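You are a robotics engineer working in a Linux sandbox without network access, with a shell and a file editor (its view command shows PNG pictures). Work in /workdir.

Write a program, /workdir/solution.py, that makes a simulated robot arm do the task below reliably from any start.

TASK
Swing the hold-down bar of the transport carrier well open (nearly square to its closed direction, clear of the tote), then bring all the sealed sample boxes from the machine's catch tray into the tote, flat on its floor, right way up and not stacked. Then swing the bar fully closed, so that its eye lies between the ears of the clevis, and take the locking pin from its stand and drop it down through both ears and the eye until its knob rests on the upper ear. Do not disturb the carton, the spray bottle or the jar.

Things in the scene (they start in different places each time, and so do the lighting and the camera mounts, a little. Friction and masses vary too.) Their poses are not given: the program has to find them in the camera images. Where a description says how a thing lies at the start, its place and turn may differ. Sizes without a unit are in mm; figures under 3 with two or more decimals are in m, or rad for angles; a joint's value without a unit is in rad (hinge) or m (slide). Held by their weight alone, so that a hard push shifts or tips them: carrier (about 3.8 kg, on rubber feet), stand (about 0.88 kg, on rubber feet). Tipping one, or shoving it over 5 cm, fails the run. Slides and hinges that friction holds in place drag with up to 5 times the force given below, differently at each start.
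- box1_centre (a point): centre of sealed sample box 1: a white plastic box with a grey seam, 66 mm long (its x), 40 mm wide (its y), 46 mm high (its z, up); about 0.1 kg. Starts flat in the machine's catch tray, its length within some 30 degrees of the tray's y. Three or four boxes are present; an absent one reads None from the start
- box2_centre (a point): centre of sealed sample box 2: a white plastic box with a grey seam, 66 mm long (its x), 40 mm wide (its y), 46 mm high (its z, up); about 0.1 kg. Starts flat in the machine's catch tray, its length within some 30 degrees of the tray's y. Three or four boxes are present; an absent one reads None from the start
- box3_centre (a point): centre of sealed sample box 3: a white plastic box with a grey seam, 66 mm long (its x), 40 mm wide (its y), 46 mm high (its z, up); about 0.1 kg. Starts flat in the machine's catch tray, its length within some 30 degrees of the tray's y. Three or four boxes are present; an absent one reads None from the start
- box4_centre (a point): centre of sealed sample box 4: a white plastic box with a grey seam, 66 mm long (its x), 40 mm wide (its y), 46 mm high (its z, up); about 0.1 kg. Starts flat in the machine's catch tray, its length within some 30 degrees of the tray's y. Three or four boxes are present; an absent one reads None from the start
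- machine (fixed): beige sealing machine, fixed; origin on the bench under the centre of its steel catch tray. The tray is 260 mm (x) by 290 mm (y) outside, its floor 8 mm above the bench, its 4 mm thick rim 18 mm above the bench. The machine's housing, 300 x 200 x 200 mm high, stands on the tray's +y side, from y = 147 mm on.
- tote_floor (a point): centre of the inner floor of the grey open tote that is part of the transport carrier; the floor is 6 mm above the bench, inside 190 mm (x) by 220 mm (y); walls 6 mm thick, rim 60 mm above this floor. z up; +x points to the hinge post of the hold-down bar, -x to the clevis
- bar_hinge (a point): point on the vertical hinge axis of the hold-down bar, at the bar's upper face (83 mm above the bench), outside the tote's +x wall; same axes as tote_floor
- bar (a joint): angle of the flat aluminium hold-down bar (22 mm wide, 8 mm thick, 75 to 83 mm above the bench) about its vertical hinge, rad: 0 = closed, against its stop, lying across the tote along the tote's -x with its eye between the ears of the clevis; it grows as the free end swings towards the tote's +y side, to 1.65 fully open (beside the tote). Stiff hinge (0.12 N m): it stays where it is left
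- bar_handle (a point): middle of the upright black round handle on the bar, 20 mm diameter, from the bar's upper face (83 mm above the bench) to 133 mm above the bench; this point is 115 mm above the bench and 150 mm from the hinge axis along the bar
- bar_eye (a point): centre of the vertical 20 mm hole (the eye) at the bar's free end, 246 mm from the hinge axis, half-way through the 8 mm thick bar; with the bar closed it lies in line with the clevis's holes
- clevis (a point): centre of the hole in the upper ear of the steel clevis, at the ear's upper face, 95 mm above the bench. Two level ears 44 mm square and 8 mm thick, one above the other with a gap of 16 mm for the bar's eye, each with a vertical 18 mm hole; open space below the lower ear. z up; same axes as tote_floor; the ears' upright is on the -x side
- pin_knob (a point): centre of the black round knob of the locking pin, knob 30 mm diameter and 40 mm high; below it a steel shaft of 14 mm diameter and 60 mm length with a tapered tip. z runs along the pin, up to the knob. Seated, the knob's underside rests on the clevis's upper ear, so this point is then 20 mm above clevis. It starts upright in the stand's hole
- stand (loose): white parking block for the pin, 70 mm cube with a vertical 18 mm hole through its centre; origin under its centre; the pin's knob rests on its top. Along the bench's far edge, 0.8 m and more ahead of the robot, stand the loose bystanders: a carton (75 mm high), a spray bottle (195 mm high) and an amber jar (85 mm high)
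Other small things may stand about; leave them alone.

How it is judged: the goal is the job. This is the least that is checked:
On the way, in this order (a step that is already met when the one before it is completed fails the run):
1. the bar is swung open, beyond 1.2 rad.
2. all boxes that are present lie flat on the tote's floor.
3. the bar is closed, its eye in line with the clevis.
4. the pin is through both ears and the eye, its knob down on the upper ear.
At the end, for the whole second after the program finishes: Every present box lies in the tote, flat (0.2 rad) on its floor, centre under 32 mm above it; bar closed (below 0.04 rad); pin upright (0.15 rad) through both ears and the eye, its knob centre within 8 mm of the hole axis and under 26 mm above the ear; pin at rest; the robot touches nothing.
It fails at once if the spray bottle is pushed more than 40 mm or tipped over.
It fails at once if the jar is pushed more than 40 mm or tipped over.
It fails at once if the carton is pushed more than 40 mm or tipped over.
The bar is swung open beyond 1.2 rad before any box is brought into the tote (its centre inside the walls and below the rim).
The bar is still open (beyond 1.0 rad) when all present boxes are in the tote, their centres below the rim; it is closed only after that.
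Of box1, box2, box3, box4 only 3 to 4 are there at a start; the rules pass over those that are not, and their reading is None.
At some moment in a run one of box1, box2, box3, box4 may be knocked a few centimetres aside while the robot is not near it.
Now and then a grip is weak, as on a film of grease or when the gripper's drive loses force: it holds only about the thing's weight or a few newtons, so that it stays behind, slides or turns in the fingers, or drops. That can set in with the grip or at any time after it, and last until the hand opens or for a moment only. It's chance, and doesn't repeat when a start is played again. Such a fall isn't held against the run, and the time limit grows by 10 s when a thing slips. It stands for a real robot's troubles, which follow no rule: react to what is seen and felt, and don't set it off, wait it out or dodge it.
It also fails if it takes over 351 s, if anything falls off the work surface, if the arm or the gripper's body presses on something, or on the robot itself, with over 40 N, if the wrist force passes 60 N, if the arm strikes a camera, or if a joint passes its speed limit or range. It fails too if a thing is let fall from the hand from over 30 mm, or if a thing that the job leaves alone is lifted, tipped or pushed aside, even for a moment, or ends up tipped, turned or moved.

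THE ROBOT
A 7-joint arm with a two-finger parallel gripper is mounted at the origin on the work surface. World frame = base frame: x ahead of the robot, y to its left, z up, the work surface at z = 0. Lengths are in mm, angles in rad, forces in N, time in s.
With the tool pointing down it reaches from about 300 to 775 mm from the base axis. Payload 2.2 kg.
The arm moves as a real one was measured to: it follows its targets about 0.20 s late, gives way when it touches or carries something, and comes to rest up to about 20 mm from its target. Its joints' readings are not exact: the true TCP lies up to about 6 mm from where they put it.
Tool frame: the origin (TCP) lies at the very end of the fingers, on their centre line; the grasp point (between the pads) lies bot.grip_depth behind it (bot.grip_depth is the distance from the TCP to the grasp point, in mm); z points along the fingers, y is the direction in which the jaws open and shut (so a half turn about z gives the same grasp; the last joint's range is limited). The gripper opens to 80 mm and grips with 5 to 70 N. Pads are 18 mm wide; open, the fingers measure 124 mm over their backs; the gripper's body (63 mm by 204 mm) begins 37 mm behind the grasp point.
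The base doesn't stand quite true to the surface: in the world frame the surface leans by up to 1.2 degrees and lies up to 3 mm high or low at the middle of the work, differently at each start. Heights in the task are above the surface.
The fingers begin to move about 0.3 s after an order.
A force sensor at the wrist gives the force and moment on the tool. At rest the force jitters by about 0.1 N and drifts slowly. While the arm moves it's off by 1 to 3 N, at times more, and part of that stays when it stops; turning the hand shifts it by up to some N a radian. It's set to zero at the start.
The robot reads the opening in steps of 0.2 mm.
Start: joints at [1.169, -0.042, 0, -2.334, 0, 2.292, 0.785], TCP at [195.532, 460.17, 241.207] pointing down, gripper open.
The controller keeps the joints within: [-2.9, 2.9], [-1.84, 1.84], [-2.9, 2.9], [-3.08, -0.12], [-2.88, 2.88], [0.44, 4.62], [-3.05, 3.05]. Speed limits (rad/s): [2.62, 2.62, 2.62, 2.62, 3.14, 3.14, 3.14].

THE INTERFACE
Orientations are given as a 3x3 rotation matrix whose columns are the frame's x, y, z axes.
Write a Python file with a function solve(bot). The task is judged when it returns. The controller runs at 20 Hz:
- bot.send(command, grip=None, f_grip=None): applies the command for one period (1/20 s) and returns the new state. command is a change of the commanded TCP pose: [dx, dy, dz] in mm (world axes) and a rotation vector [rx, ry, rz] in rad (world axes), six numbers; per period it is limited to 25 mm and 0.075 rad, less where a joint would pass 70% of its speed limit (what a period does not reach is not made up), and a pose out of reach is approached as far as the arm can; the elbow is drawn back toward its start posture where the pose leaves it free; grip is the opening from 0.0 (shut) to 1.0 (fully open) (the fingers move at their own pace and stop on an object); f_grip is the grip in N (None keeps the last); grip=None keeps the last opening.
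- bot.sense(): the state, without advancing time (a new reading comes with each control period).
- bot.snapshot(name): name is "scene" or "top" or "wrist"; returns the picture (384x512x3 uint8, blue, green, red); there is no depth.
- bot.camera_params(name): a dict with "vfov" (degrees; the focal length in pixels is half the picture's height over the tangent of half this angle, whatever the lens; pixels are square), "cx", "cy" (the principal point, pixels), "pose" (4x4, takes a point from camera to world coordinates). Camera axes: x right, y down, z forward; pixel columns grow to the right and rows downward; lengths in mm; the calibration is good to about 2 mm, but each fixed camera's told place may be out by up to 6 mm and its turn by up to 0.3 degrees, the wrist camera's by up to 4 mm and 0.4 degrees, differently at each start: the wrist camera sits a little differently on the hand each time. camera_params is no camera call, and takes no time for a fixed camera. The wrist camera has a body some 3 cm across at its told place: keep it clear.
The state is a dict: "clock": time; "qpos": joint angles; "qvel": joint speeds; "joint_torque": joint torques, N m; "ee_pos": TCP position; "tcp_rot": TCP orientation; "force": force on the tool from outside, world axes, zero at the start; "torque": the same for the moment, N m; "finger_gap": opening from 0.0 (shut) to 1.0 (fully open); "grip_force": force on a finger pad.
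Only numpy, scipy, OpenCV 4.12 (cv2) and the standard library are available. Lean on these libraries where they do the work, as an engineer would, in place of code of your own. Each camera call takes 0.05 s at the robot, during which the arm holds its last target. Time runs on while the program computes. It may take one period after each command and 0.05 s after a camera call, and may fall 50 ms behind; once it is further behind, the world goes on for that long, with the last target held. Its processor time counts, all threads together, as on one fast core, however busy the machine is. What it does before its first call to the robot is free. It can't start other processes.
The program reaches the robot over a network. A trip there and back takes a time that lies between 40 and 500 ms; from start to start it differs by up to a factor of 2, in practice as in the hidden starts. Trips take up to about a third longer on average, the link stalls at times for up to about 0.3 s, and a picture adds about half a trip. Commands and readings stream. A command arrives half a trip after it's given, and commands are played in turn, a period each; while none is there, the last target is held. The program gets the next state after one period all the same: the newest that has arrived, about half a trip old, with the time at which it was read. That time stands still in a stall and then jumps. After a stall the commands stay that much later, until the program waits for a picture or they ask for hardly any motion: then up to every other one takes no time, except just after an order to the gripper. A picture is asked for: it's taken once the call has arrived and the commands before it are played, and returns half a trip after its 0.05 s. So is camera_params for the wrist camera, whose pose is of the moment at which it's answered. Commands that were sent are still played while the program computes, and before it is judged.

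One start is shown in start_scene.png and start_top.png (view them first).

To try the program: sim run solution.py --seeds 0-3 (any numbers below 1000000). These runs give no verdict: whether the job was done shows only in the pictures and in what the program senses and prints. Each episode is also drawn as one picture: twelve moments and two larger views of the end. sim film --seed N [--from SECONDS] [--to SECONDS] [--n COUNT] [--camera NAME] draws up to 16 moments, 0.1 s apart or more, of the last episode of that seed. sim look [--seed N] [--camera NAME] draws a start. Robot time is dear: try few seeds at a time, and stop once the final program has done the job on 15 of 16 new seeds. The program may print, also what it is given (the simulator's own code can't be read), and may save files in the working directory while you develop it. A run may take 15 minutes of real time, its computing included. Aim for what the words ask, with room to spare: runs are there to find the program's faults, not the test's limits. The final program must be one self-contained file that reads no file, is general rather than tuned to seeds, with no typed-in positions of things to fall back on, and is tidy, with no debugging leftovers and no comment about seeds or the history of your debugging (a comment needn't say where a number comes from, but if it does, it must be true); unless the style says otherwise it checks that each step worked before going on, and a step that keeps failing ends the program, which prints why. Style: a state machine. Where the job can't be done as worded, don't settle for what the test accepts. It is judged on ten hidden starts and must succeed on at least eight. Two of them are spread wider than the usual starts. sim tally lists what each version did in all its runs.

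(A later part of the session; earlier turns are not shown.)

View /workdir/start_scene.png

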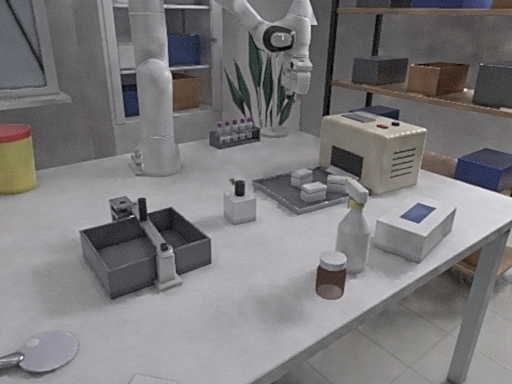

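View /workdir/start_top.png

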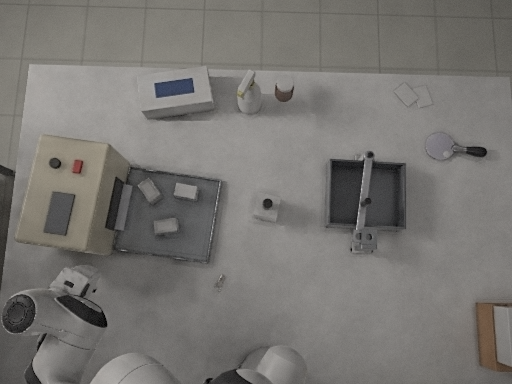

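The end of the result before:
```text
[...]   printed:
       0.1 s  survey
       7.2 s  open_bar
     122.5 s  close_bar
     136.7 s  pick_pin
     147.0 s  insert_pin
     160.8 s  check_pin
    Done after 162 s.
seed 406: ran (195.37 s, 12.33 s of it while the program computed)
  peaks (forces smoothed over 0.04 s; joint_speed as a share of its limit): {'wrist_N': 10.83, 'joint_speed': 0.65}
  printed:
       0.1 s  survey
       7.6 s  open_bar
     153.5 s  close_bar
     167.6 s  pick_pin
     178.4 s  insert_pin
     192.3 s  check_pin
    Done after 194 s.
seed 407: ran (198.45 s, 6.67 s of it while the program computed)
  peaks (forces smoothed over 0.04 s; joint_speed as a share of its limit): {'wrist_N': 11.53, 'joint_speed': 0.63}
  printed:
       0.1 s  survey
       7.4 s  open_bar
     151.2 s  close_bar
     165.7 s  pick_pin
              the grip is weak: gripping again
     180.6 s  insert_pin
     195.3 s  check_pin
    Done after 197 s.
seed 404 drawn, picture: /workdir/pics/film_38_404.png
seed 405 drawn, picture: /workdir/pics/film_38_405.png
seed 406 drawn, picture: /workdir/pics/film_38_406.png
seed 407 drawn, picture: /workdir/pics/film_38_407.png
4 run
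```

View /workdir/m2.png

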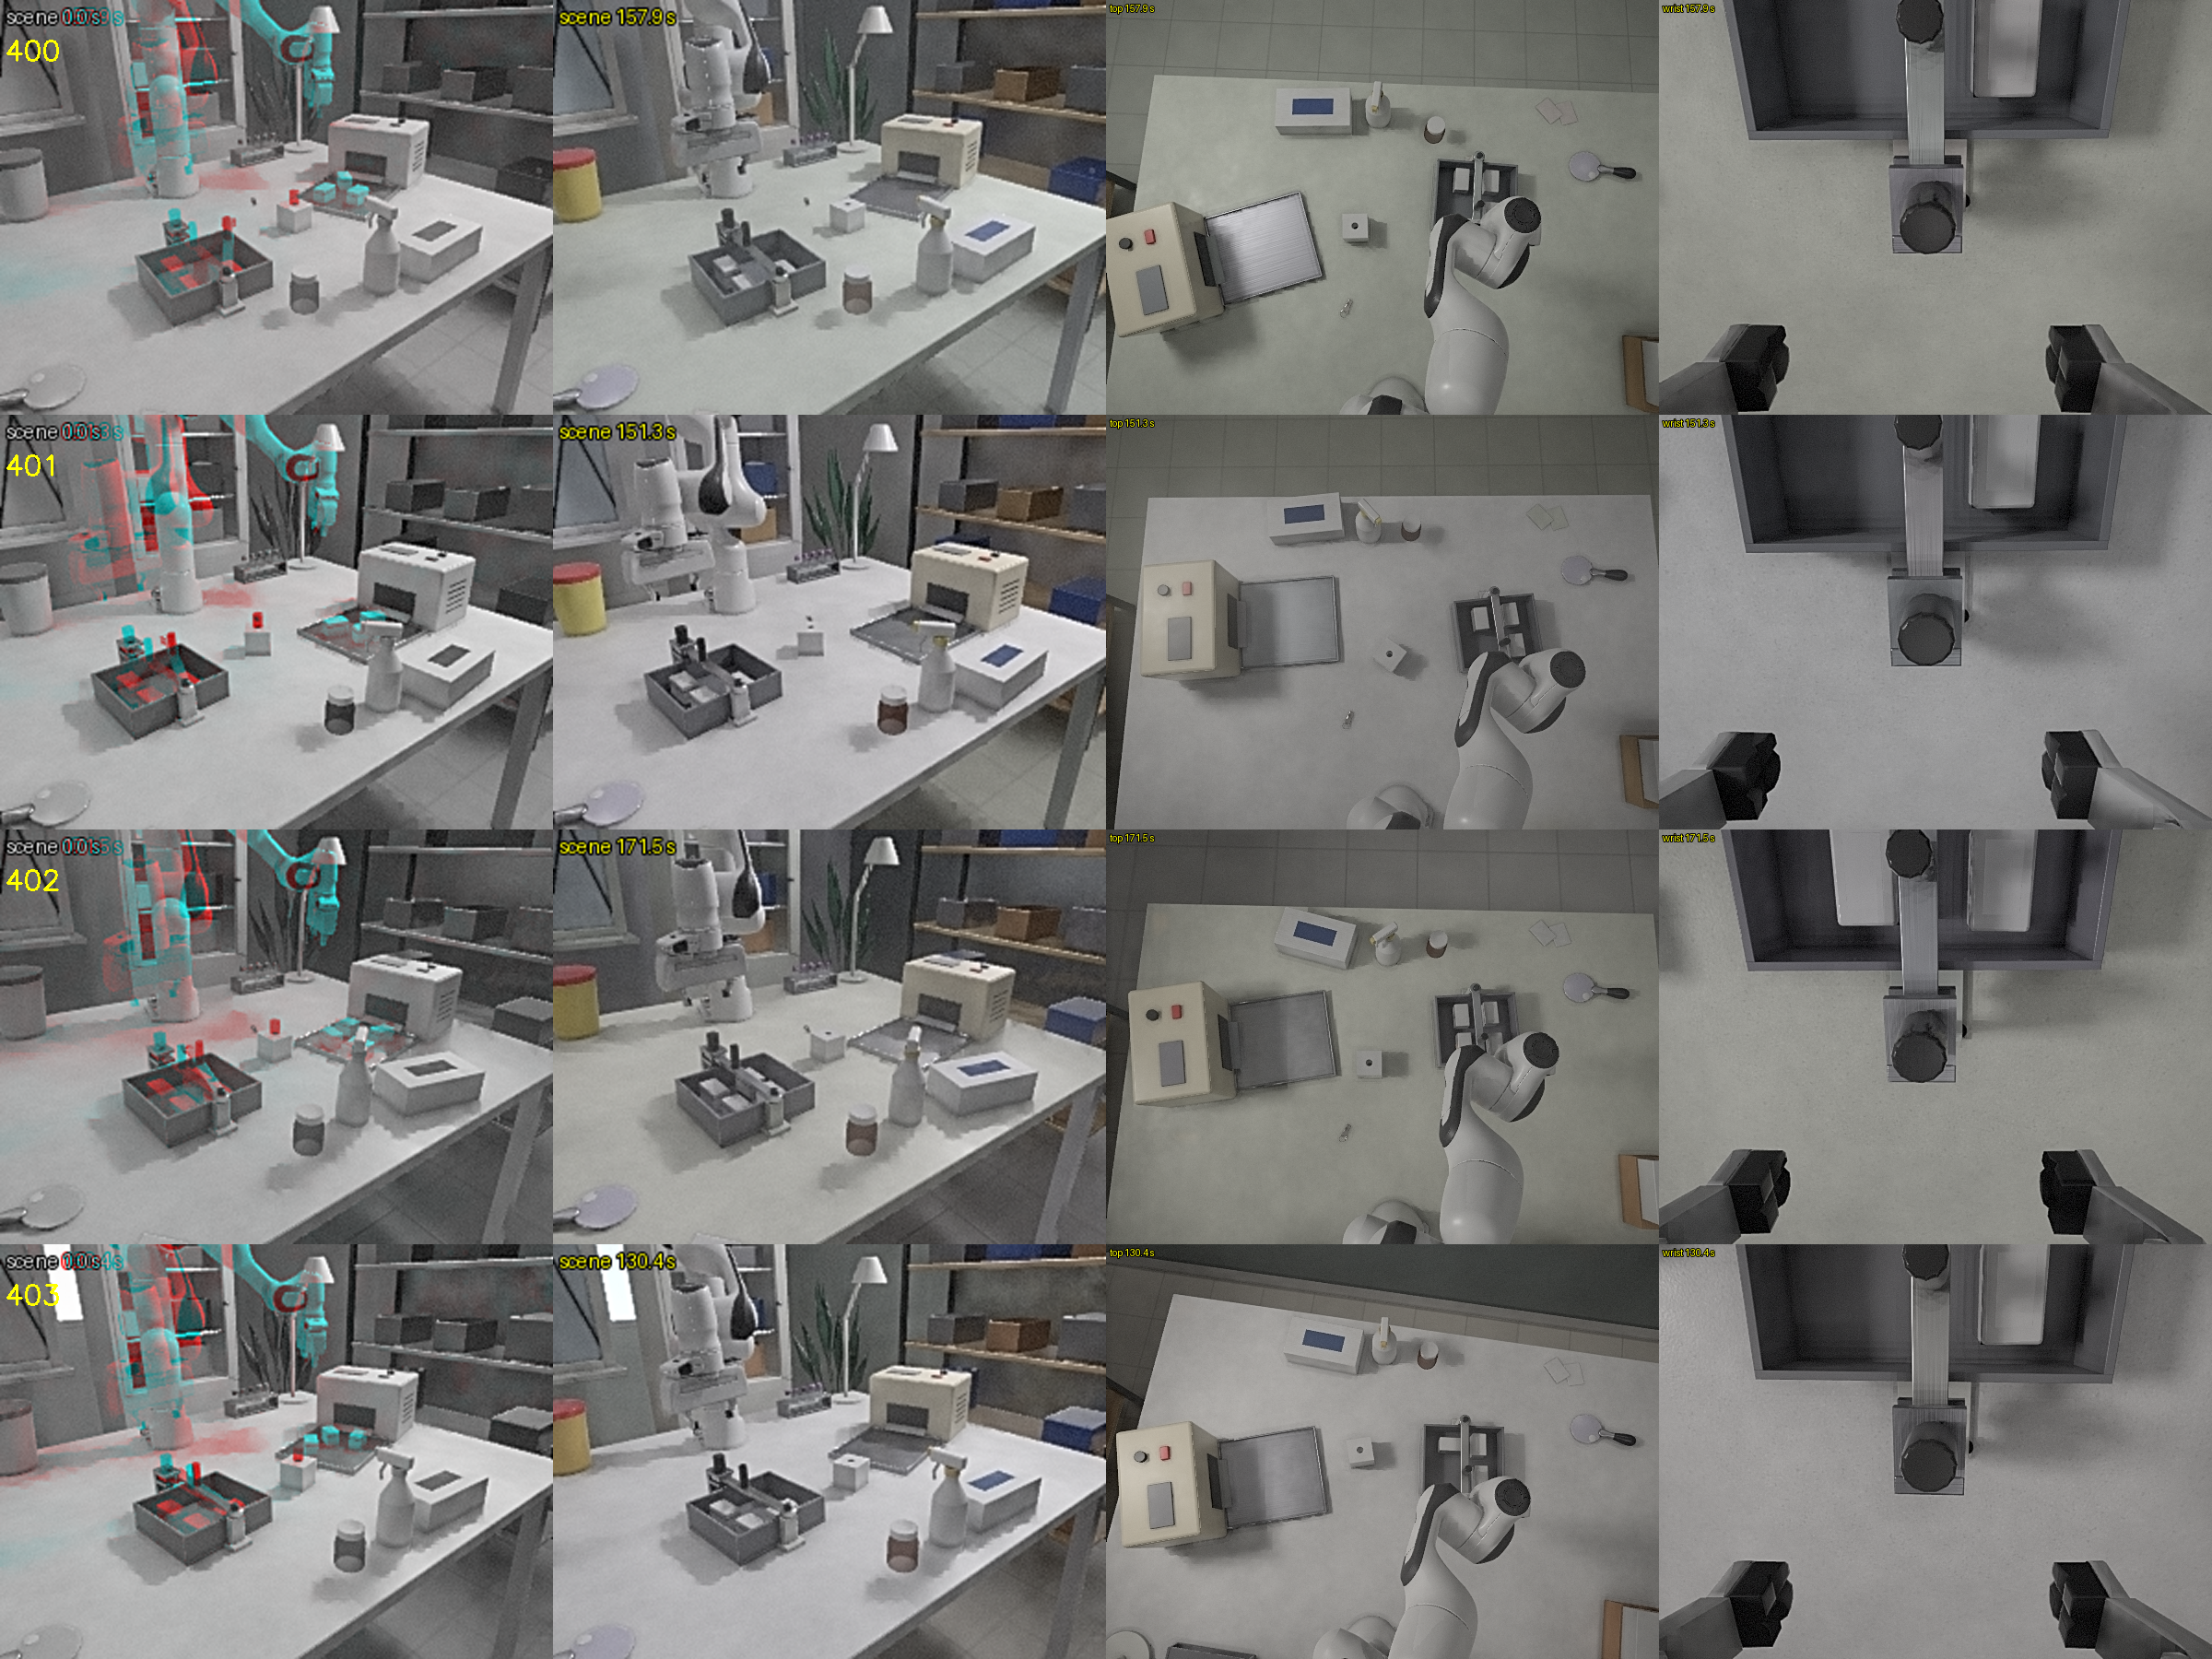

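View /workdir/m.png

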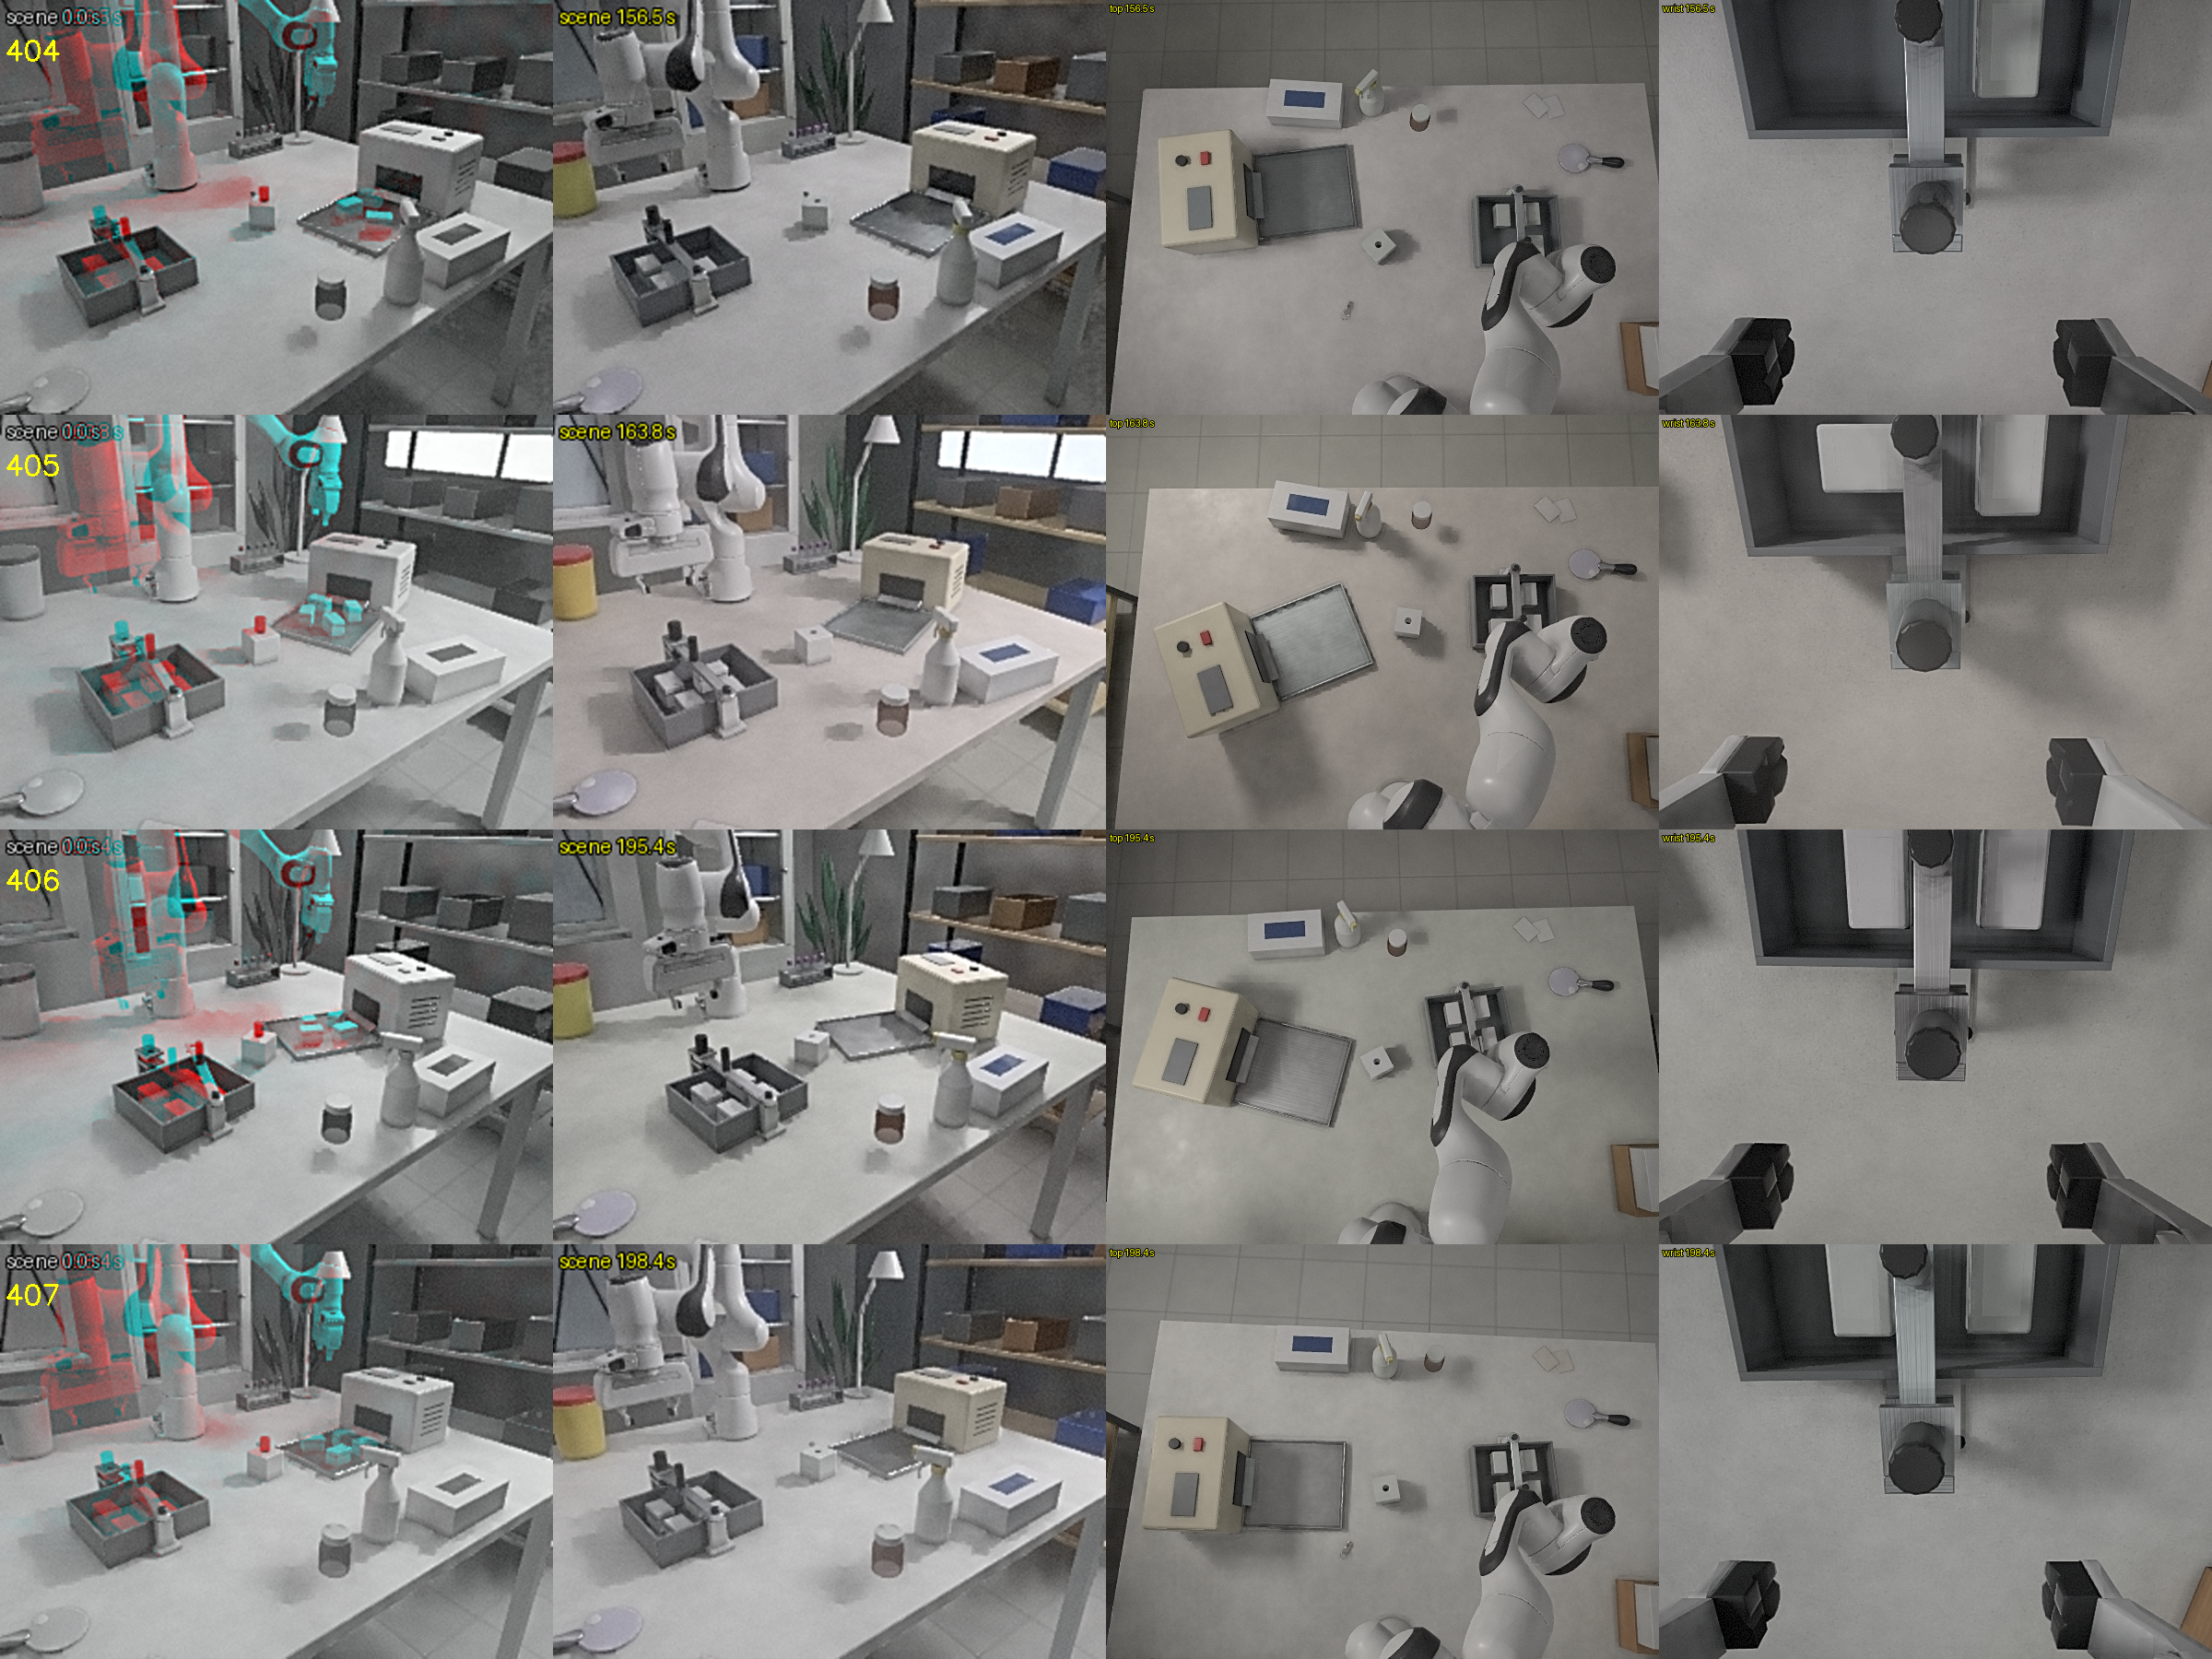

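```bash
cd /workdir && grep -n 'seed\|debug\|trace\|TODO\|open(' solution.py; sed -n '/^# -* the job/,$p' solution.py | head -c 29000
```

```text
# ---------------------------------------------------------------- the job

BAR_OPEN = 1.56
BAR_AJAR = 0.3          # leaves the clevis free
BAR_PITCH = 0.25        # leans the hand away from the things along the bench's far edge
BOX_GRIP, BAR_GRIP, PIN_GRIP = 35.0, 40.0, 40.0
GRIP_DEPTH = 19.0       # of the finger tips below a box's top
KNOB_DEPTH = 8.0        # of the finger tips below the knob's centre
PIN_GAP = 52.0
PIN_PITCH = 0.72        # half of the turn that stands a fallen pin up
SLOTS = np.array([(45, -45), (45, 45), (-45, -45), (-45, 45)])      # for boxes in the tote
TRIES, MOST_VISITS = 6, 20


class GiveUp(Exception):
    """There is nothing left to try."""


def places_round(point):
    """Places from which to look for a thing that fell at a point, nearest first."""
    places = [point + apply(pose(yaw=azimuth(point) + k * np.pi / 3), [170, 0, 0]) for k in (2, 4, 1, 5, 3, 0)]
    return [point] + [place for place in places if 280 < norm(place[:2]) < 780]


@dataclass
class Move:
    """How one box is to be taken, and where it goes."""
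    box: Box
    grasp: np.ndarray       # hand target
    gap: float              # opening of the fingers on the way down
    width: float            # of the box between the fingers
    merit: float
    load: np.ndarray        # points on the box in the tool frame
    place: np.ndarray = None        # the point on which it is set down
    release: np.ndarray = None      # hand target for that
    to_tote: bool = False


class Job:
    """The state machine: each state is a method that returns the next state."""

    def __init__(self, bot):
        self.arm = Arm(bot)
        self.carrier = self.machine = self.stand = self.knob = None
        self.bar, self.bar_known = 0.0, True
        self.total = 3                  # boxes in the scene: at least three
        self.tumbled = False            # whether a box may have fallen over
        self.stowed, self.loose, self.tray_heights = [], [], []
        self.move = self.pin_in_hand = self.dropped_at = None
        self.pin_source = self.pin_goal = self.after_pin = None
        self.parked = False             # whether the pin waits in the clevis
        self.setback = self.interrupted = None
        self.empty_places = []          # where a close look showed no box after all
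        self.searched = []              # places where a lost box was sought in vain

    def run(self):
        state, visits, failures = self.survey, Counter(), Counter()
        while state is not None:
            name = state.__name__
            print(f"{self.arm.state['clock']:6.1f} s  {name}")
            visits[name] += 1
            try:
                if visits[name] > MOST_VISITS:
                    raise GiveUp(f"{name} came round {MOST_VISITS} times without the job getting done")
                state = state()
            except StepFailed as failure:
                print(f"          {name} failed: {failure}")
                failures[name] += 1
                self.setback = (state, failure)
                if failures[name] >= TRIES:
                    print(f"Giving up: {name} failed {TRIES} times.")
                    return
                state = self.recover
            except GiveUp as reason:
                print(f"Giving up: {reason}.")
                return
        print(f"Done after {self.arm.state['clock']:.0f} s.")

    def recover(self):
        """After a failure: stop, lift the hand clear and go on from a fresh look."""
        arm, (state, failure) = self.arm, self.setback
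        state = self.interrupted = self.interrupted if state == self.recover else state
        at_bar = state in (self.open_bar, self.close_bar, self.park_pin, self.unpark_pin)
        if isinstance(failure, Dropped) and not at_bar:
            self.dropped_at = arm.hand[:3, 3]
        arm.arrive()
        carrying = arm.holding and not at_bar
        if arm.opening == 0 and not carrying:
            arm.open_to(min(OPEN, max(arm.gap, 30) + 14))
        arm.follow([raised(arm.target, max(0, 170 - arm.target[2]))], 120, fade=True)
        if at_bar:
            self.bar_known = False
        if state in (self.carry_box, self.return_box):
            return self.return_box if carrying else self.seek_box
        if state == self.insert_pin:
            return state if carrying else self.check_pin
        if state in (self.check_pin, self.seek_pin, self.pick_pin) and carrying:
            return self.insert_pin
        return self.choose_box if state == self.pick_box else state

    # ------------------------------------------------------------ getting about

    def obstacles(self, without=None):
        bar = bar_pose(self.carrier, self.bar)
        found = [(self.machine, part) for part in MACHINE_PARTS]
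        found += [(self.carrier, part) for part in CARRIER_PARTS]
        found += [(bar, part) for part in BAR_PARTS + [HANDLE_PART]]
        found += [(box.frame, box.part) for box in self.stowed + self.loose if box is not without]
        found += [(self.stand, STAND_PART)]
        found += [(self.knob, KNOB_PART)] if self.knob is not None else []
        return found + [(pose(), (790, 1100, -250, 450, 0, 200))]

    def travel(self, goal, load=None, speed=430.0):
        """Go up, across and down to a goal, on the lowest and shortest route that is clear.

        A load (points in the tool frame) is kept from passing over the stand where that can be done.
        """
        arm, goal = self.arm, np.array(goal, float)
        start, gap = arm.target, max(arm.gap, arm.opening)
        obstacles = self.obstacles() + [(self.bench_under(goal), FLOOR_PART)]

        def room(targets):
            points = [robot_points(target, gap) for target in targets]
            if load is not None:
                points += [apply(hand_pose(target), load) for target in targets]
            return clearance(np.vstack(points), obstacles)

        def sampled(route):
            return [a + (b - a) * t for a, b in zip(route, route[1:])
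                    for t in np.linspace(0, 1, int(norm((b - a) * [1, 1, 1, 130, 130]) / 25) + 2)]

        across = np.array([start[1] - goal[1], goal[0] - start[0]])
        routes = []
        for height in (0, 125, 145, 175, 210, 250, 310):
            for aside in (0, -0.2, 0.2, -0.35, 0.35) if load is not None else (0,):
                a, b = raised(start, max(0, height - start[2])), raised(goal, max(0, height - goal[2]))
                via = (a + b) / 2 + np.r_[aside * across, 0, 0, 0]
                cruise = sampled([a, via, b])
                cost = max(a[2], b[2]) + height + 0.2 * norm(via - a) + 0.2 * norm(b - via)
                if load is not None:
                    cost += 4 * max(0, 85 - min(norm(t[:2] - self.stand[:2, 3]) for t in cruise))
                if aside == 0 or 330 < norm(via[:2]) < 700:
                    routes.append((cost, len(routes), [a, via, b], cruise))
        needed = min(22, room([raised(start, 100)]) - 2, room([raised(goal, 100)]) - 2)
        routes.sort()
        a, via, b = next((route for _, _, route, cruise in routes if room(cruise) > needed), routes[-1][2])
        arm.follow([a, via, b, goal], np.array([0.5, 1, 1, 0.5]) * speed, fade=True)

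    def look_at(self, point, yaw, height):
        """Wrist picture of a point on the bench, with the fingers open and at a height above it."""
        self.arm.opening = OPEN
        ahead = (0.2 * height - 50) * np.array([np.cos(yaw), np.sin(yaw), 0])
        spot = np.asarray(point) + ahead + [0, 0, height]
        spot[:2] *= np.clip(norm(spot[:2]), 320, 700) / norm(spot[:2])
        self.travel(np.r_[spot, within_wrist_range(spot, yaw), 0])
        return self.arm.look()

    def update_carrier(self, view, rough=False):
        angles = np.arange(0, 1.66, 0.01) if rough else self.bar + span(0.16, 0.008)
        carrier, bar, score = fit_carrier(view, self.carrier, angles, rough)
        if score < 0.25:
            raise StepFailed("the carrier's bar is not where it was expected")
        self.carrier, self.bar, self.bar_known = carrier, bar, True

    # ------------------------------------------------------------ first look

    def survey(self):
        arm = self.arm
        for _ in range(3):
            arm.time_the_link()
        top = arm.look_from_top()
        first = arm.look(mask=False)
        self.carrier, self.bar = rough_carrier(top)
        self.machine = rough_machine(top)
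        self.stand = rough_stand(top, self.carrier, self.machine)
        if self.stand is None or match(top, CARRIER, self.carrier) < 0.25:
            raise StepFailed("the top camera does not show the carrier and the stand")
        to_stand = self.stand[:2, 3] - self.carrier[:2, 3]

        centre = self.carrier[:3, 3] + [-20, 25, 300]
        arm.follow([raised(arm.target, 50), np.r_[400, 100, 300, 1.5, 0],
                    np.r_[centre, yaw_of(self.carrier) + np.pi / 2, 0]], np.array([250, 430, 430]))
        second = arm.look(mask=False)
        arm.mount = calibrate_mount([first, second], inv(first.hand) @ first.camera)
        self.update_carrier(arm.view_of(second.image), rough=True)
        self.stand[:2, 3] = self.carrier[:2, 3] + to_stand
        self.knob = self.mouth("stand") @ pose((0, 0, 20))
        return self.park_pin if self.pin_blocks_bar() else self.open_bar

    # ------------------------------------------------------------ the bar

    def on_handle(self, angle, height=HANDLE_TOP - 21):
        """Hand target on the handle, with the jaws along the bar."""
        bar = bar_pose(self.carrier, angle)
        point = apply(bar, [-HANDLE_RADIUS, -3, height])
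        return np.r_[point, yaw_of(self.carrier) + np.pi / 2 - angle, BAR_PITCH]

    def grip_handle(self):
        arm = self.arm
        if not self.bar_known:
            self.update_carrier(self.look_at(self.carrier[:3, 3], yaw_of(self.carrier) + np.pi / 2, 330), rough=True)
        arm.opening = 50.0
        self.travel(raised(self.on_handle(self.bar), 85))
        self.update_carrier(arm.look())
        grasp = self.on_handle(self.bar)
        arm.follow([raised(grasp, 35)], 160)
        arm.lower_onto(grasp, 2.5)
        arm.grip(BAR_GRIP, 16, 25)

    def swing_bar(self, angle):
        self.arm.follow([self.on_handle(a) for a in np.linspace(self.bar, angle, 30)[1:]], 80)
        self.bar = angle

    def leave_handle(self):
        """Let go, rise and measure where the bar stands."""
        self.arm.open_to(45.0)
        self.arm.follow([raised(self.arm.target, 30), raised(self.on_handle(self.bar), 85)], 160, fade=True)
        self.update_carrier(self.arm.look())

    def move_bar(self, angle):
        self.grip_handle()
        self.swing_bar(angle)
        self.arm.arrive()
        self.leave_handle()
        if abs(self.bar - angle) > 0.11:
            raise StepFailed(f"the bar stands at {self.bar:.2f} rad")

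    def pin_blocks_bar(self):
        swept = [(bar_pose(self.carrier, angle), part) for angle in np.linspace(0, BAR_OPEN, 40) for part in BAR_PARTS]
        return clearance(apply(self.stand, ring(15, 79)), swept) < 18

    def park_pin(self):
        """The pin's knob stands in the bar's way, so the pin waits in the clevis while the bar is open."""
        if abs(self.bar - BAR_AJAR) > 0.1:
            self.move_bar(BAR_AJAR)
        self.parked = True
        return self.start_pin_move("stand", "clevis", self.open_bar)

    def unpark_pin(self):
        """Swing the bar back past the stand, then return the pin to it."""
        self.move_bar(BAR_AJAR)
        self.parked = False
        return self.start_pin_move("clevis", "stand", self.close_bar)

    def open_bar(self):
        self.move_bar(BAR_OPEN)
        return self.choose_box

    def close_bar(self):
        if self.parked:
            return self.unpark_pin
        arm = self.arm
        self.grip_handle()
        self.swing_bar(0.0)

        def on_stop():
            return arm.force @ self.carrier[:3, 1] > 8

        if not arm.follow([self.on_handle(a) for a in (-0.05, -0.1, -0.15)], 6 / arm.lag, until=on_stop):
            arm.arrive(until=on_stop)
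        self.leave_handle()
        if self.bar > 0.012:
            raise StepFailed(f"the bar stands at {self.bar:.3f} rad")
        return self.start_pin_move("stand", "clevis", None)

    # ------------------------------------------------------------ planning a box's move

    def grasps(self, box, pitches=(0.0,), shifts=(0.0,), twists=(0.0,), lean=0.3, without=None):
        """Reachable grasps of a box, best first, with their clearance as merit."""
        obstacles = self.obstacles(without or box)
        floor = box.centre[2] - box.size[2] / 2
        obstacles.append((pose((0, 0, floor)), FLOOR_PART))
        obstacles = [(T, part) for T, part in obstacles if clearance(box.centre[None], [(T, part)]) < 300]
        moves, body = [], apply(box.frame, hull_points(box.part, 12))
        for quarter, pitch, shift, twist in itertools.product(range(4), pitches, shifts, twists):
            width, length = box.size[1 - quarter % 2], box.size[quarter % 2]
            if twist and width > 50:
                continue
            frame = box.frame @ pose(yaw=quarter * np.pi / 2)
            point = apply(frame, [shift * (length / 2 - 12) + 9 * np.sin(pitch), 0, box.size[2] / 2 - GRIP_DEPTH])
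            grasp = np.r_[point, within_wrist_range(point, yaw_of(frame) + twist), pitch]
            if not reachable(grasp, lean):
                continue
            gap = min(OPEN, width + 18 + 30 * abs(twist))
            room = min(column_clearance(grasp, gap, obstacles),
                       clearance(apply(hand_pose(grasp), HAND_POINTS), [(box.frame, box.part)]) + 3)
            moves.append(Move(box, grasp, gap, width, room, apply(inv(hand_pose(grasp)), body)))
        return sorted(moves, key=lambda move: -move.merit)

    @staticmethod
    def release_at(move, place, yaw, pitch):
        """Hand target that sets the held box down on a point."""
        yaw = within_wrist_range(place, yaw)
        load = apply(hand_pose([0, 0, 0, yaw, pitch]), move.load)
        return np.r_[place - np.r_[load[:, :2].mean(0), load[:, 2].min()], yaw, pitch]

    def tote_place(self, move, anywhere):
        """Give the move a place in the tote: at one of its four slots, or anywhere that has room."""
        obstacles = [(T, part) for T, part in self.obstacles(without=move.box) if T is not self.machine]
        others = [box for box in self.stowed if box is not move.box]
        close = [(self.carrier, wall) for wall in TOTE_WALLS] + [(box.frame, box.part) for box in others]
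        spots = (itertools.product(span(70, 7), span(84, 7)) if anywhere
                 else [(x, y + dy) for x, y in SLOTS for dy in span(4, 4)])
        places = [apply(self.carrier, [x, y, TOTE_FLOOR]) for x, y in spots]
        places = [place for place in places if all(norm((box.centre - place)[:2]) > 45 for box in others)]
        gap, options = min(OPEN, move.width + 11), []
        low = np.vstack([move.load, finger_points(gap, -1), finger_points(gap, 1)])
        for turn in (0, np.pi / 2) if anywhere else (0,):
            offset = self.release_at(move, self.carrier[:3, 3], yaw_of(self.carrier) + turn, move.grasp[4])
            offset[:3] -= self.carrier[:3, 3]
            points = apply(hand_pose(offset), low)
            for place in places:
                room, (x, y, _) = clearance(points + place, close), apply(inv(self.carrier), place)
                if room > 4:
                    merit = min(room, 8) - 0.05 * self.off_slot(place) + 0.007 * x - 0.002 * y
                    options.append((merit, place, offset + np.r_[place, 0, 0]))
        for _, place, release in sorted(options, key=lambda option: -option[0]):
            if column_clearance(release, gap, obstacles, move.load) > 4:
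                move.place, move.release, move.to_tote = place, release, True
                return True
        return False

    def off_slot(self, point):
        return norm(SLOTS - apply(inv(self.carrier), point)[:2], axis=1).min()

    def tray_place(self, move, turn=0.0):
        """Give the move a free place in the tray, where the box is easy to take again or to set upright."""
        obstacles = [(T, part) for T, part in self.obstacles(without=move.box) if T is not self.carrier]
        box, options, best = move.box, [], 5
        for x, y, k in itertools.product((-70, 0, 70), (-88, -45, -5), range(8)):
            place = apply(self.machine, [x, y, TRAY_FLOOR])
            release = self.release_at(move, place, yaw_of(self.machine) + k * np.pi / 4, move.grasp[4] + turn)
            cost = abs(release[3] - move.grasp[3]) + 0.01 * (abs(x) + abs(y + 55))
            if reachable(release, max(0.3, outward_lean(move.grasp) if not turn else 0)):
                options.append((cost, place, release))
        for _, place, release in sorted(options, key=lambda option: option[0]):
            room = column_clearance(release, min(OPEN, move.width + 14), obstacles, move.load)
            yaw = yaw_of(box.frame) + release[3] - move.grasp[3]
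            moved = Box(pose(place + [0, 0, box.size[2] / 2], yaw), box.rest)
            if room > best and (turn or box.rest == UPRIGHT or self.righting_grasps(moved, 9, 0.1, box)):
                best, move.place, move.release, move.to_tote = room, place, release, False
                if room > 16:
                    break
        return best > 5

    def direct_grasps(self, boxes):
        """The best upright grasp across a box and the best along one, the better first."""
        moves = [move for box in boxes if box.rest == UPRIGHT
                 for move in self.grasps(box, shifts=(0, -0.4, 0.4)) if move.merit > 6]
        for move in moves:
            off_centre = norm(move.grasp[:2] - move.box.centre[:2])
            move.merit = (min(move.merit, 14) - 6 * (move.width > 50) - 0.5 * off_centre
                          - 0.8 * abs(move.grasp[3] - self.arm.target[3]) - 3 * (move.box.score < SURE_MATCH))
        best = {}
        for move in sorted(moves, key=lambda m: -m.merit):
            best.setdefault(move.width, move)
        return list(best.values())

    def stowing_move(self, grasps, anywhere=False):
        return next((move for move in grasps if self.tote_place(move, anywhere)), None)

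    def tidying_move(self):
        """A move that makes room in the tote by taking a box that lies off its slot, or None."""
        for box in sorted(self.stowed, key=lambda b: -self.off_slot(b.centre))[:2]:
            move = self.stowing_move(self.direct_grasps([box])) or self.shunting_move(box)
            if move is not None:
                self.stowed.remove(box)
                self.loose.append(box)
                return move
        return None

    def righting_grasps(self, box, room=4, lean=0.3, without=None):
        """Grasps of a fallen box with the hand leaned over to the side that the box's top faces."""
        return [move for move in self.grasps(box, (-0.6, 0.8), lean=lean, without=without) if move.merit > room
                and (box.rest == UPSIDE_DOWN or box.top @ hand_pose(move.grasp)[:3, 2] < -0.3)]

    def righting_move(self, box):
        """A move that turns a fallen box a quarter towards upright, or None."""
        moves = [] if box.rest == UPRIGHT else self.righting_grasps(box)
        return next((move for move in moves if self.tray_place(move, -1.4 * np.sign(move.grasp[4]))), None)

    def shunting_move(self, box):
        """A move of an awkwardly placed box to a free spot of the tray, or None."""
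        moves = self.grasps(box, (0, 0.25, 0.45, 0.65, -0.25, -0.5), (0, -0.8, 0.8), (0, -0.3, 0.3), lean=0.65)
        moves = [move for move in moves if move.merit > 2]
        for move in moves:
            twist = abs(wrap(move.grasp[3] - yaw_of(box.frame), np.pi / 2))
            off_centre = norm(move.grasp[:2] - box.centre[:2])
            lean = 2 * abs(move.grasp[4]) + 6 * max(0, outward_lean(move.grasp) - 0.15)
            move.merit = min(move.merit, 10) - 10 * twist - lean - 0.1 * off_centre
        return next(filter(self.tray_place, sorted(moves, key=lambda m: -m.merit)[:4]), None)

    def plan(self, boxes):
        """The first move that is possible: into the tote, making room there, setting upright, getting clear."""
        def just_moved(box):
            return self.move is not None and norm(box.centre[:2] - self.move.place[:2]) < 25

        boxes, grasps = sorted(boxes, key=lambda box: (just_moved(box), box.rest)), self.direct_grasps(boxes)
        move = self.stowing_move(grasps) or self.stowing_move(grasps, anywhere=True)
        if move is None and grasps:
            move = self.tidying_move()
        others = itertools.chain(map(self.righting_move, boxes), map(self.shunting_move, boxes))
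        move = move or next(filter(None, others), None)
        if move is None:
            raise StepFailed("no box can be grasped with enough room")
        return move

    # ------------------------------------------------------------ the boxes

    def over_tray(self, point):
        x, y, _ = apply(inv(self.machine), point)
        return abs(x) < 122 and abs(y) < 137

    def over_tote(self, point):
        x, y, _ = apply(inv(self.carrier), point)
        return abs(x) < 95 and abs(y) < 110

    def bench_under(self, point):
        """A frame on the bench below a point, its height taken from the things nearby."""
        known = np.array([self.machine[:3, 3], self.carrier[:3, 3]])
        weights = 1 / (norm(known[:, :2] - point[:2], axis=1) + 1)
        return pose((point[0], point[1], np.average(known[:, 2], weights=weights)))

    @property
    def missing(self):
        return len(self.loose + self.stowed) < self.total

    def look_at_tray(self, centre, turn):
        """Bring the list of loose boxes up to date from a look at a point of the tray."""
        view = self.look_at(apply(self.machine, centre), yaw_of(self.machine) + turn, 310)
        machine = locate(view, TRAY, self.machine, 24, 0.05, span(12, 4), step=2)
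        if match(view, TRAY, machine) < 0.25:
            raise StepFailed("the tray is not where it was expected")
        self.tray_heights.append(machine[2, 3])
        machine[2, 3] = np.mean(self.tray_heights)
        self.machine = machine
        elsewhere = [box for box in self.loose if not self.over_tray(box.centre)]
        boxes = boxes_in_tray(view, machine, [UPRIGHT])
        doubtful = any(box.score < SURE_MATCH for box in boxes)
        if self.tumbled or doubtful or len(boxes + elsewhere + self.stowed) < self.total:
            boxes = boxes_in_tray(view, machine, range(4))
        sure = [box for box in boxes if box.score > SURE_MATCH]
        self.total = min(4, max(self.total, len(sure + elsewhere + self.stowed)))
        self.loose = elsewhere + [box for box in boxes if box in sure
                                  or all(norm(box.centre - place) > 20 for place in self.empty_places)]
        if self.missing:
            self.loose = elsewhere + boxes

    def choose_box(self):
        """Look over the tray and plan the next move."""
        if len(self.stowed) >= 4 and not self.loose:
            return self.close_bar
        self.look_at_tray([5, -15, 0], 0)
        if self.missing or not self.loose:          # shadows and glare differ from another side
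            first = self.loose
            self.look_at_tray([0, 10, 0], np.pi / 2)
            self.loose = max(first, self.loose, key=len)
        if self.missing:
            self.searched.append("tray")
            return self.seek_box
        self.searched, self.tumbled = [], any(box.rest != UPRIGHT for box in self.loose)
        if not self.loose:
            return self.close_bar
        self.move = self.plan(self.loose)
        return self.pick_box

    def look_closely(self, move):
        """What the box of a move looks like from just above its grasp: a list of one box, or of none."""
        box = move.box
        floor = box.frame @ pose((0, 0, -box.size[2] / 2))
        others = [(BOXES[b.rest], b.frame) for b in self.loose + self.stowed if b is not box]
        others.append((CARRIER, self.carrier))
        heights = [0] if move.grasp[4] else span(8, 2)      # a leaned hand sees no side face to tell the height by
        for above in (100, 190):        # glare can hide an edge from one viewpoint
            self.travel(raised(move.grasp, above) - np.r_[70 * hand_pose(move.grasp)[:2, 2], 0, 0, 0])
            view = self.arm.look()
            for rests, least in (([box.rest], SURE_MATCH), (range(4), BOX_MATCH)):
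                seen = find_boxes(view, floor, span(10, 2), span(10, 2), rests, others, 1, heights, least)
                if seen:
                    return seen
        return []

    def pick_box(self):
        """Measure the box again from close by, then grip it."""
        arm, move, box = self.arm, self.move, self.move.box
        arm.opening = move.gap
        seen = self.look_closely(move)
        turn = wrap(yaw_of(seen[0].frame) - yaw_of(box.frame), np.pi) if seen else np.inf
        if abs(turn) > 0.15 or seen[0].rest != box.rest:
            self.loose, self.tumbled = [other for other in self.loose if other is not box] + seen, True
            self.empty_places += [] if seen else [box.centre]
            raise StepFailed("the box is not as it was seen before")
        move.grasp = move.grasp + np.r_[seen[0].centre - box.centre, turn, 0]
        box.frame = pose(seen[0].centre, yaw_of(box.frame) + turn)

        arm.follow([raised(move.grasp, GRIP_DEPTH + 14)], 200)
        arm.lower_onto(move.grasp, 2.5)
        move.load = apply(inv(arm.hand) @ box.frame, hull_points(box.part, 12))
        move.load[:, 1] -= move.load[:, 1].mean()
        self.loose.remove(box)
        self.total = min(4, max(self.total, len(self.stowed) + 1))
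        arm.take(BOX_GRIP, move.width - 4, move.width + 12, 30, 70)
        return self.carry_box

    def carry_box(self):
        """Lift the box, carry it over and set it down by feel."""
        arm, move = self.arm, self.move
        release = self.release_at(move, move.place, *move.release[3:])
        self.travel(raised(release, 78 if move.to_tote else 45), move.load, 300)
        arm.settle(3.5, SIDEWAYS)
        arm.descend([release[2] + 6, release[2] - 11], [arm.feel_speed, 28], 4.5)
        height = arm.hand[2, 3] - release[2]
        arm.unload()
        if height > GRIP_DEPTH + 3:
            raise StepFailed("the box met something before it was down")
        arm.open_to(min(OPEN, arm.gap + 11))
        arm.follow([raised(arm.target, 55)], 160)
        return self.check_tote if move.to_tote else self.choose_box

    def return_box(self):
        """The box could not be set down: take it back to the tray, then see what is in the way."""
        if not self.tray_place(self.move):
            raise GiveUp("there is no room to put the box down")
        self.carry_box()
        return self.check_tote

    def check_tote(self):
        """See which boxes lie properly in the tote."""
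        view = self.look_at(self.carrier[:3, 3], yaw_of(self.carrier), 260)
        self.update_carrier(view)
        boxes = boxes_in_tote(view, self.carrier, range(4) if self.tumbled else [UPRIGHT])
        if not self.tumbled and sum(box.score > SURE_MATCH for box in boxes) != len(self.stowed) + 1:
            boxes = boxes_in_tote(view, self.carrier, range(4))
        self.stowed = [box for box in boxes if box.rest == UPRIGHT]
        self.loose = [box for box in self.loose if not self.over_tote(box.centre)]
        self.loose += [box for box in boxes if box.rest != UPRIGHT]
        if self.bar < 1.3:
            return self.open_bar
        return self.choose_box

    def seek_box(self):
        """Look for a missing box where it fell, then in ever wider circles."""
        self.tumbled = True
        origin = self.machine[:3, 3] if self.dropped_at is None else self.dropped_at
        near, *farther = places_round(origin)
        for place in [near, "tray", "tote", *farther]:
            if not isinstance(place, str):
                place = "tote" if self.over_tote(place) else "tray" if self.over_tray(place) else tuple(place)
            if place in self.searched:
                continue
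            self.searched.append(place)
            if place == "tray":
                return self.choose_box
            if place == "tote":
                self.check_tote()
            else:
                self.search_bench(np.array(place))
            if not self.missing:
                return self.choose_box
        raise GiveUp("a box is missing and cannot be found")

    def search_bench(self, place):
        floor = self.bench_under(place)
        view = self.look_at(floor[:3, 3], azimuth(place), 310)
        hiding = [(CARRIER, self.carrier), (STAND, self.stand)]
        boxes = find_boxes(view, floor @ pose((0, 0, 2)), span(125, 3), span(150, 3), range(4), hiding, 8,
```

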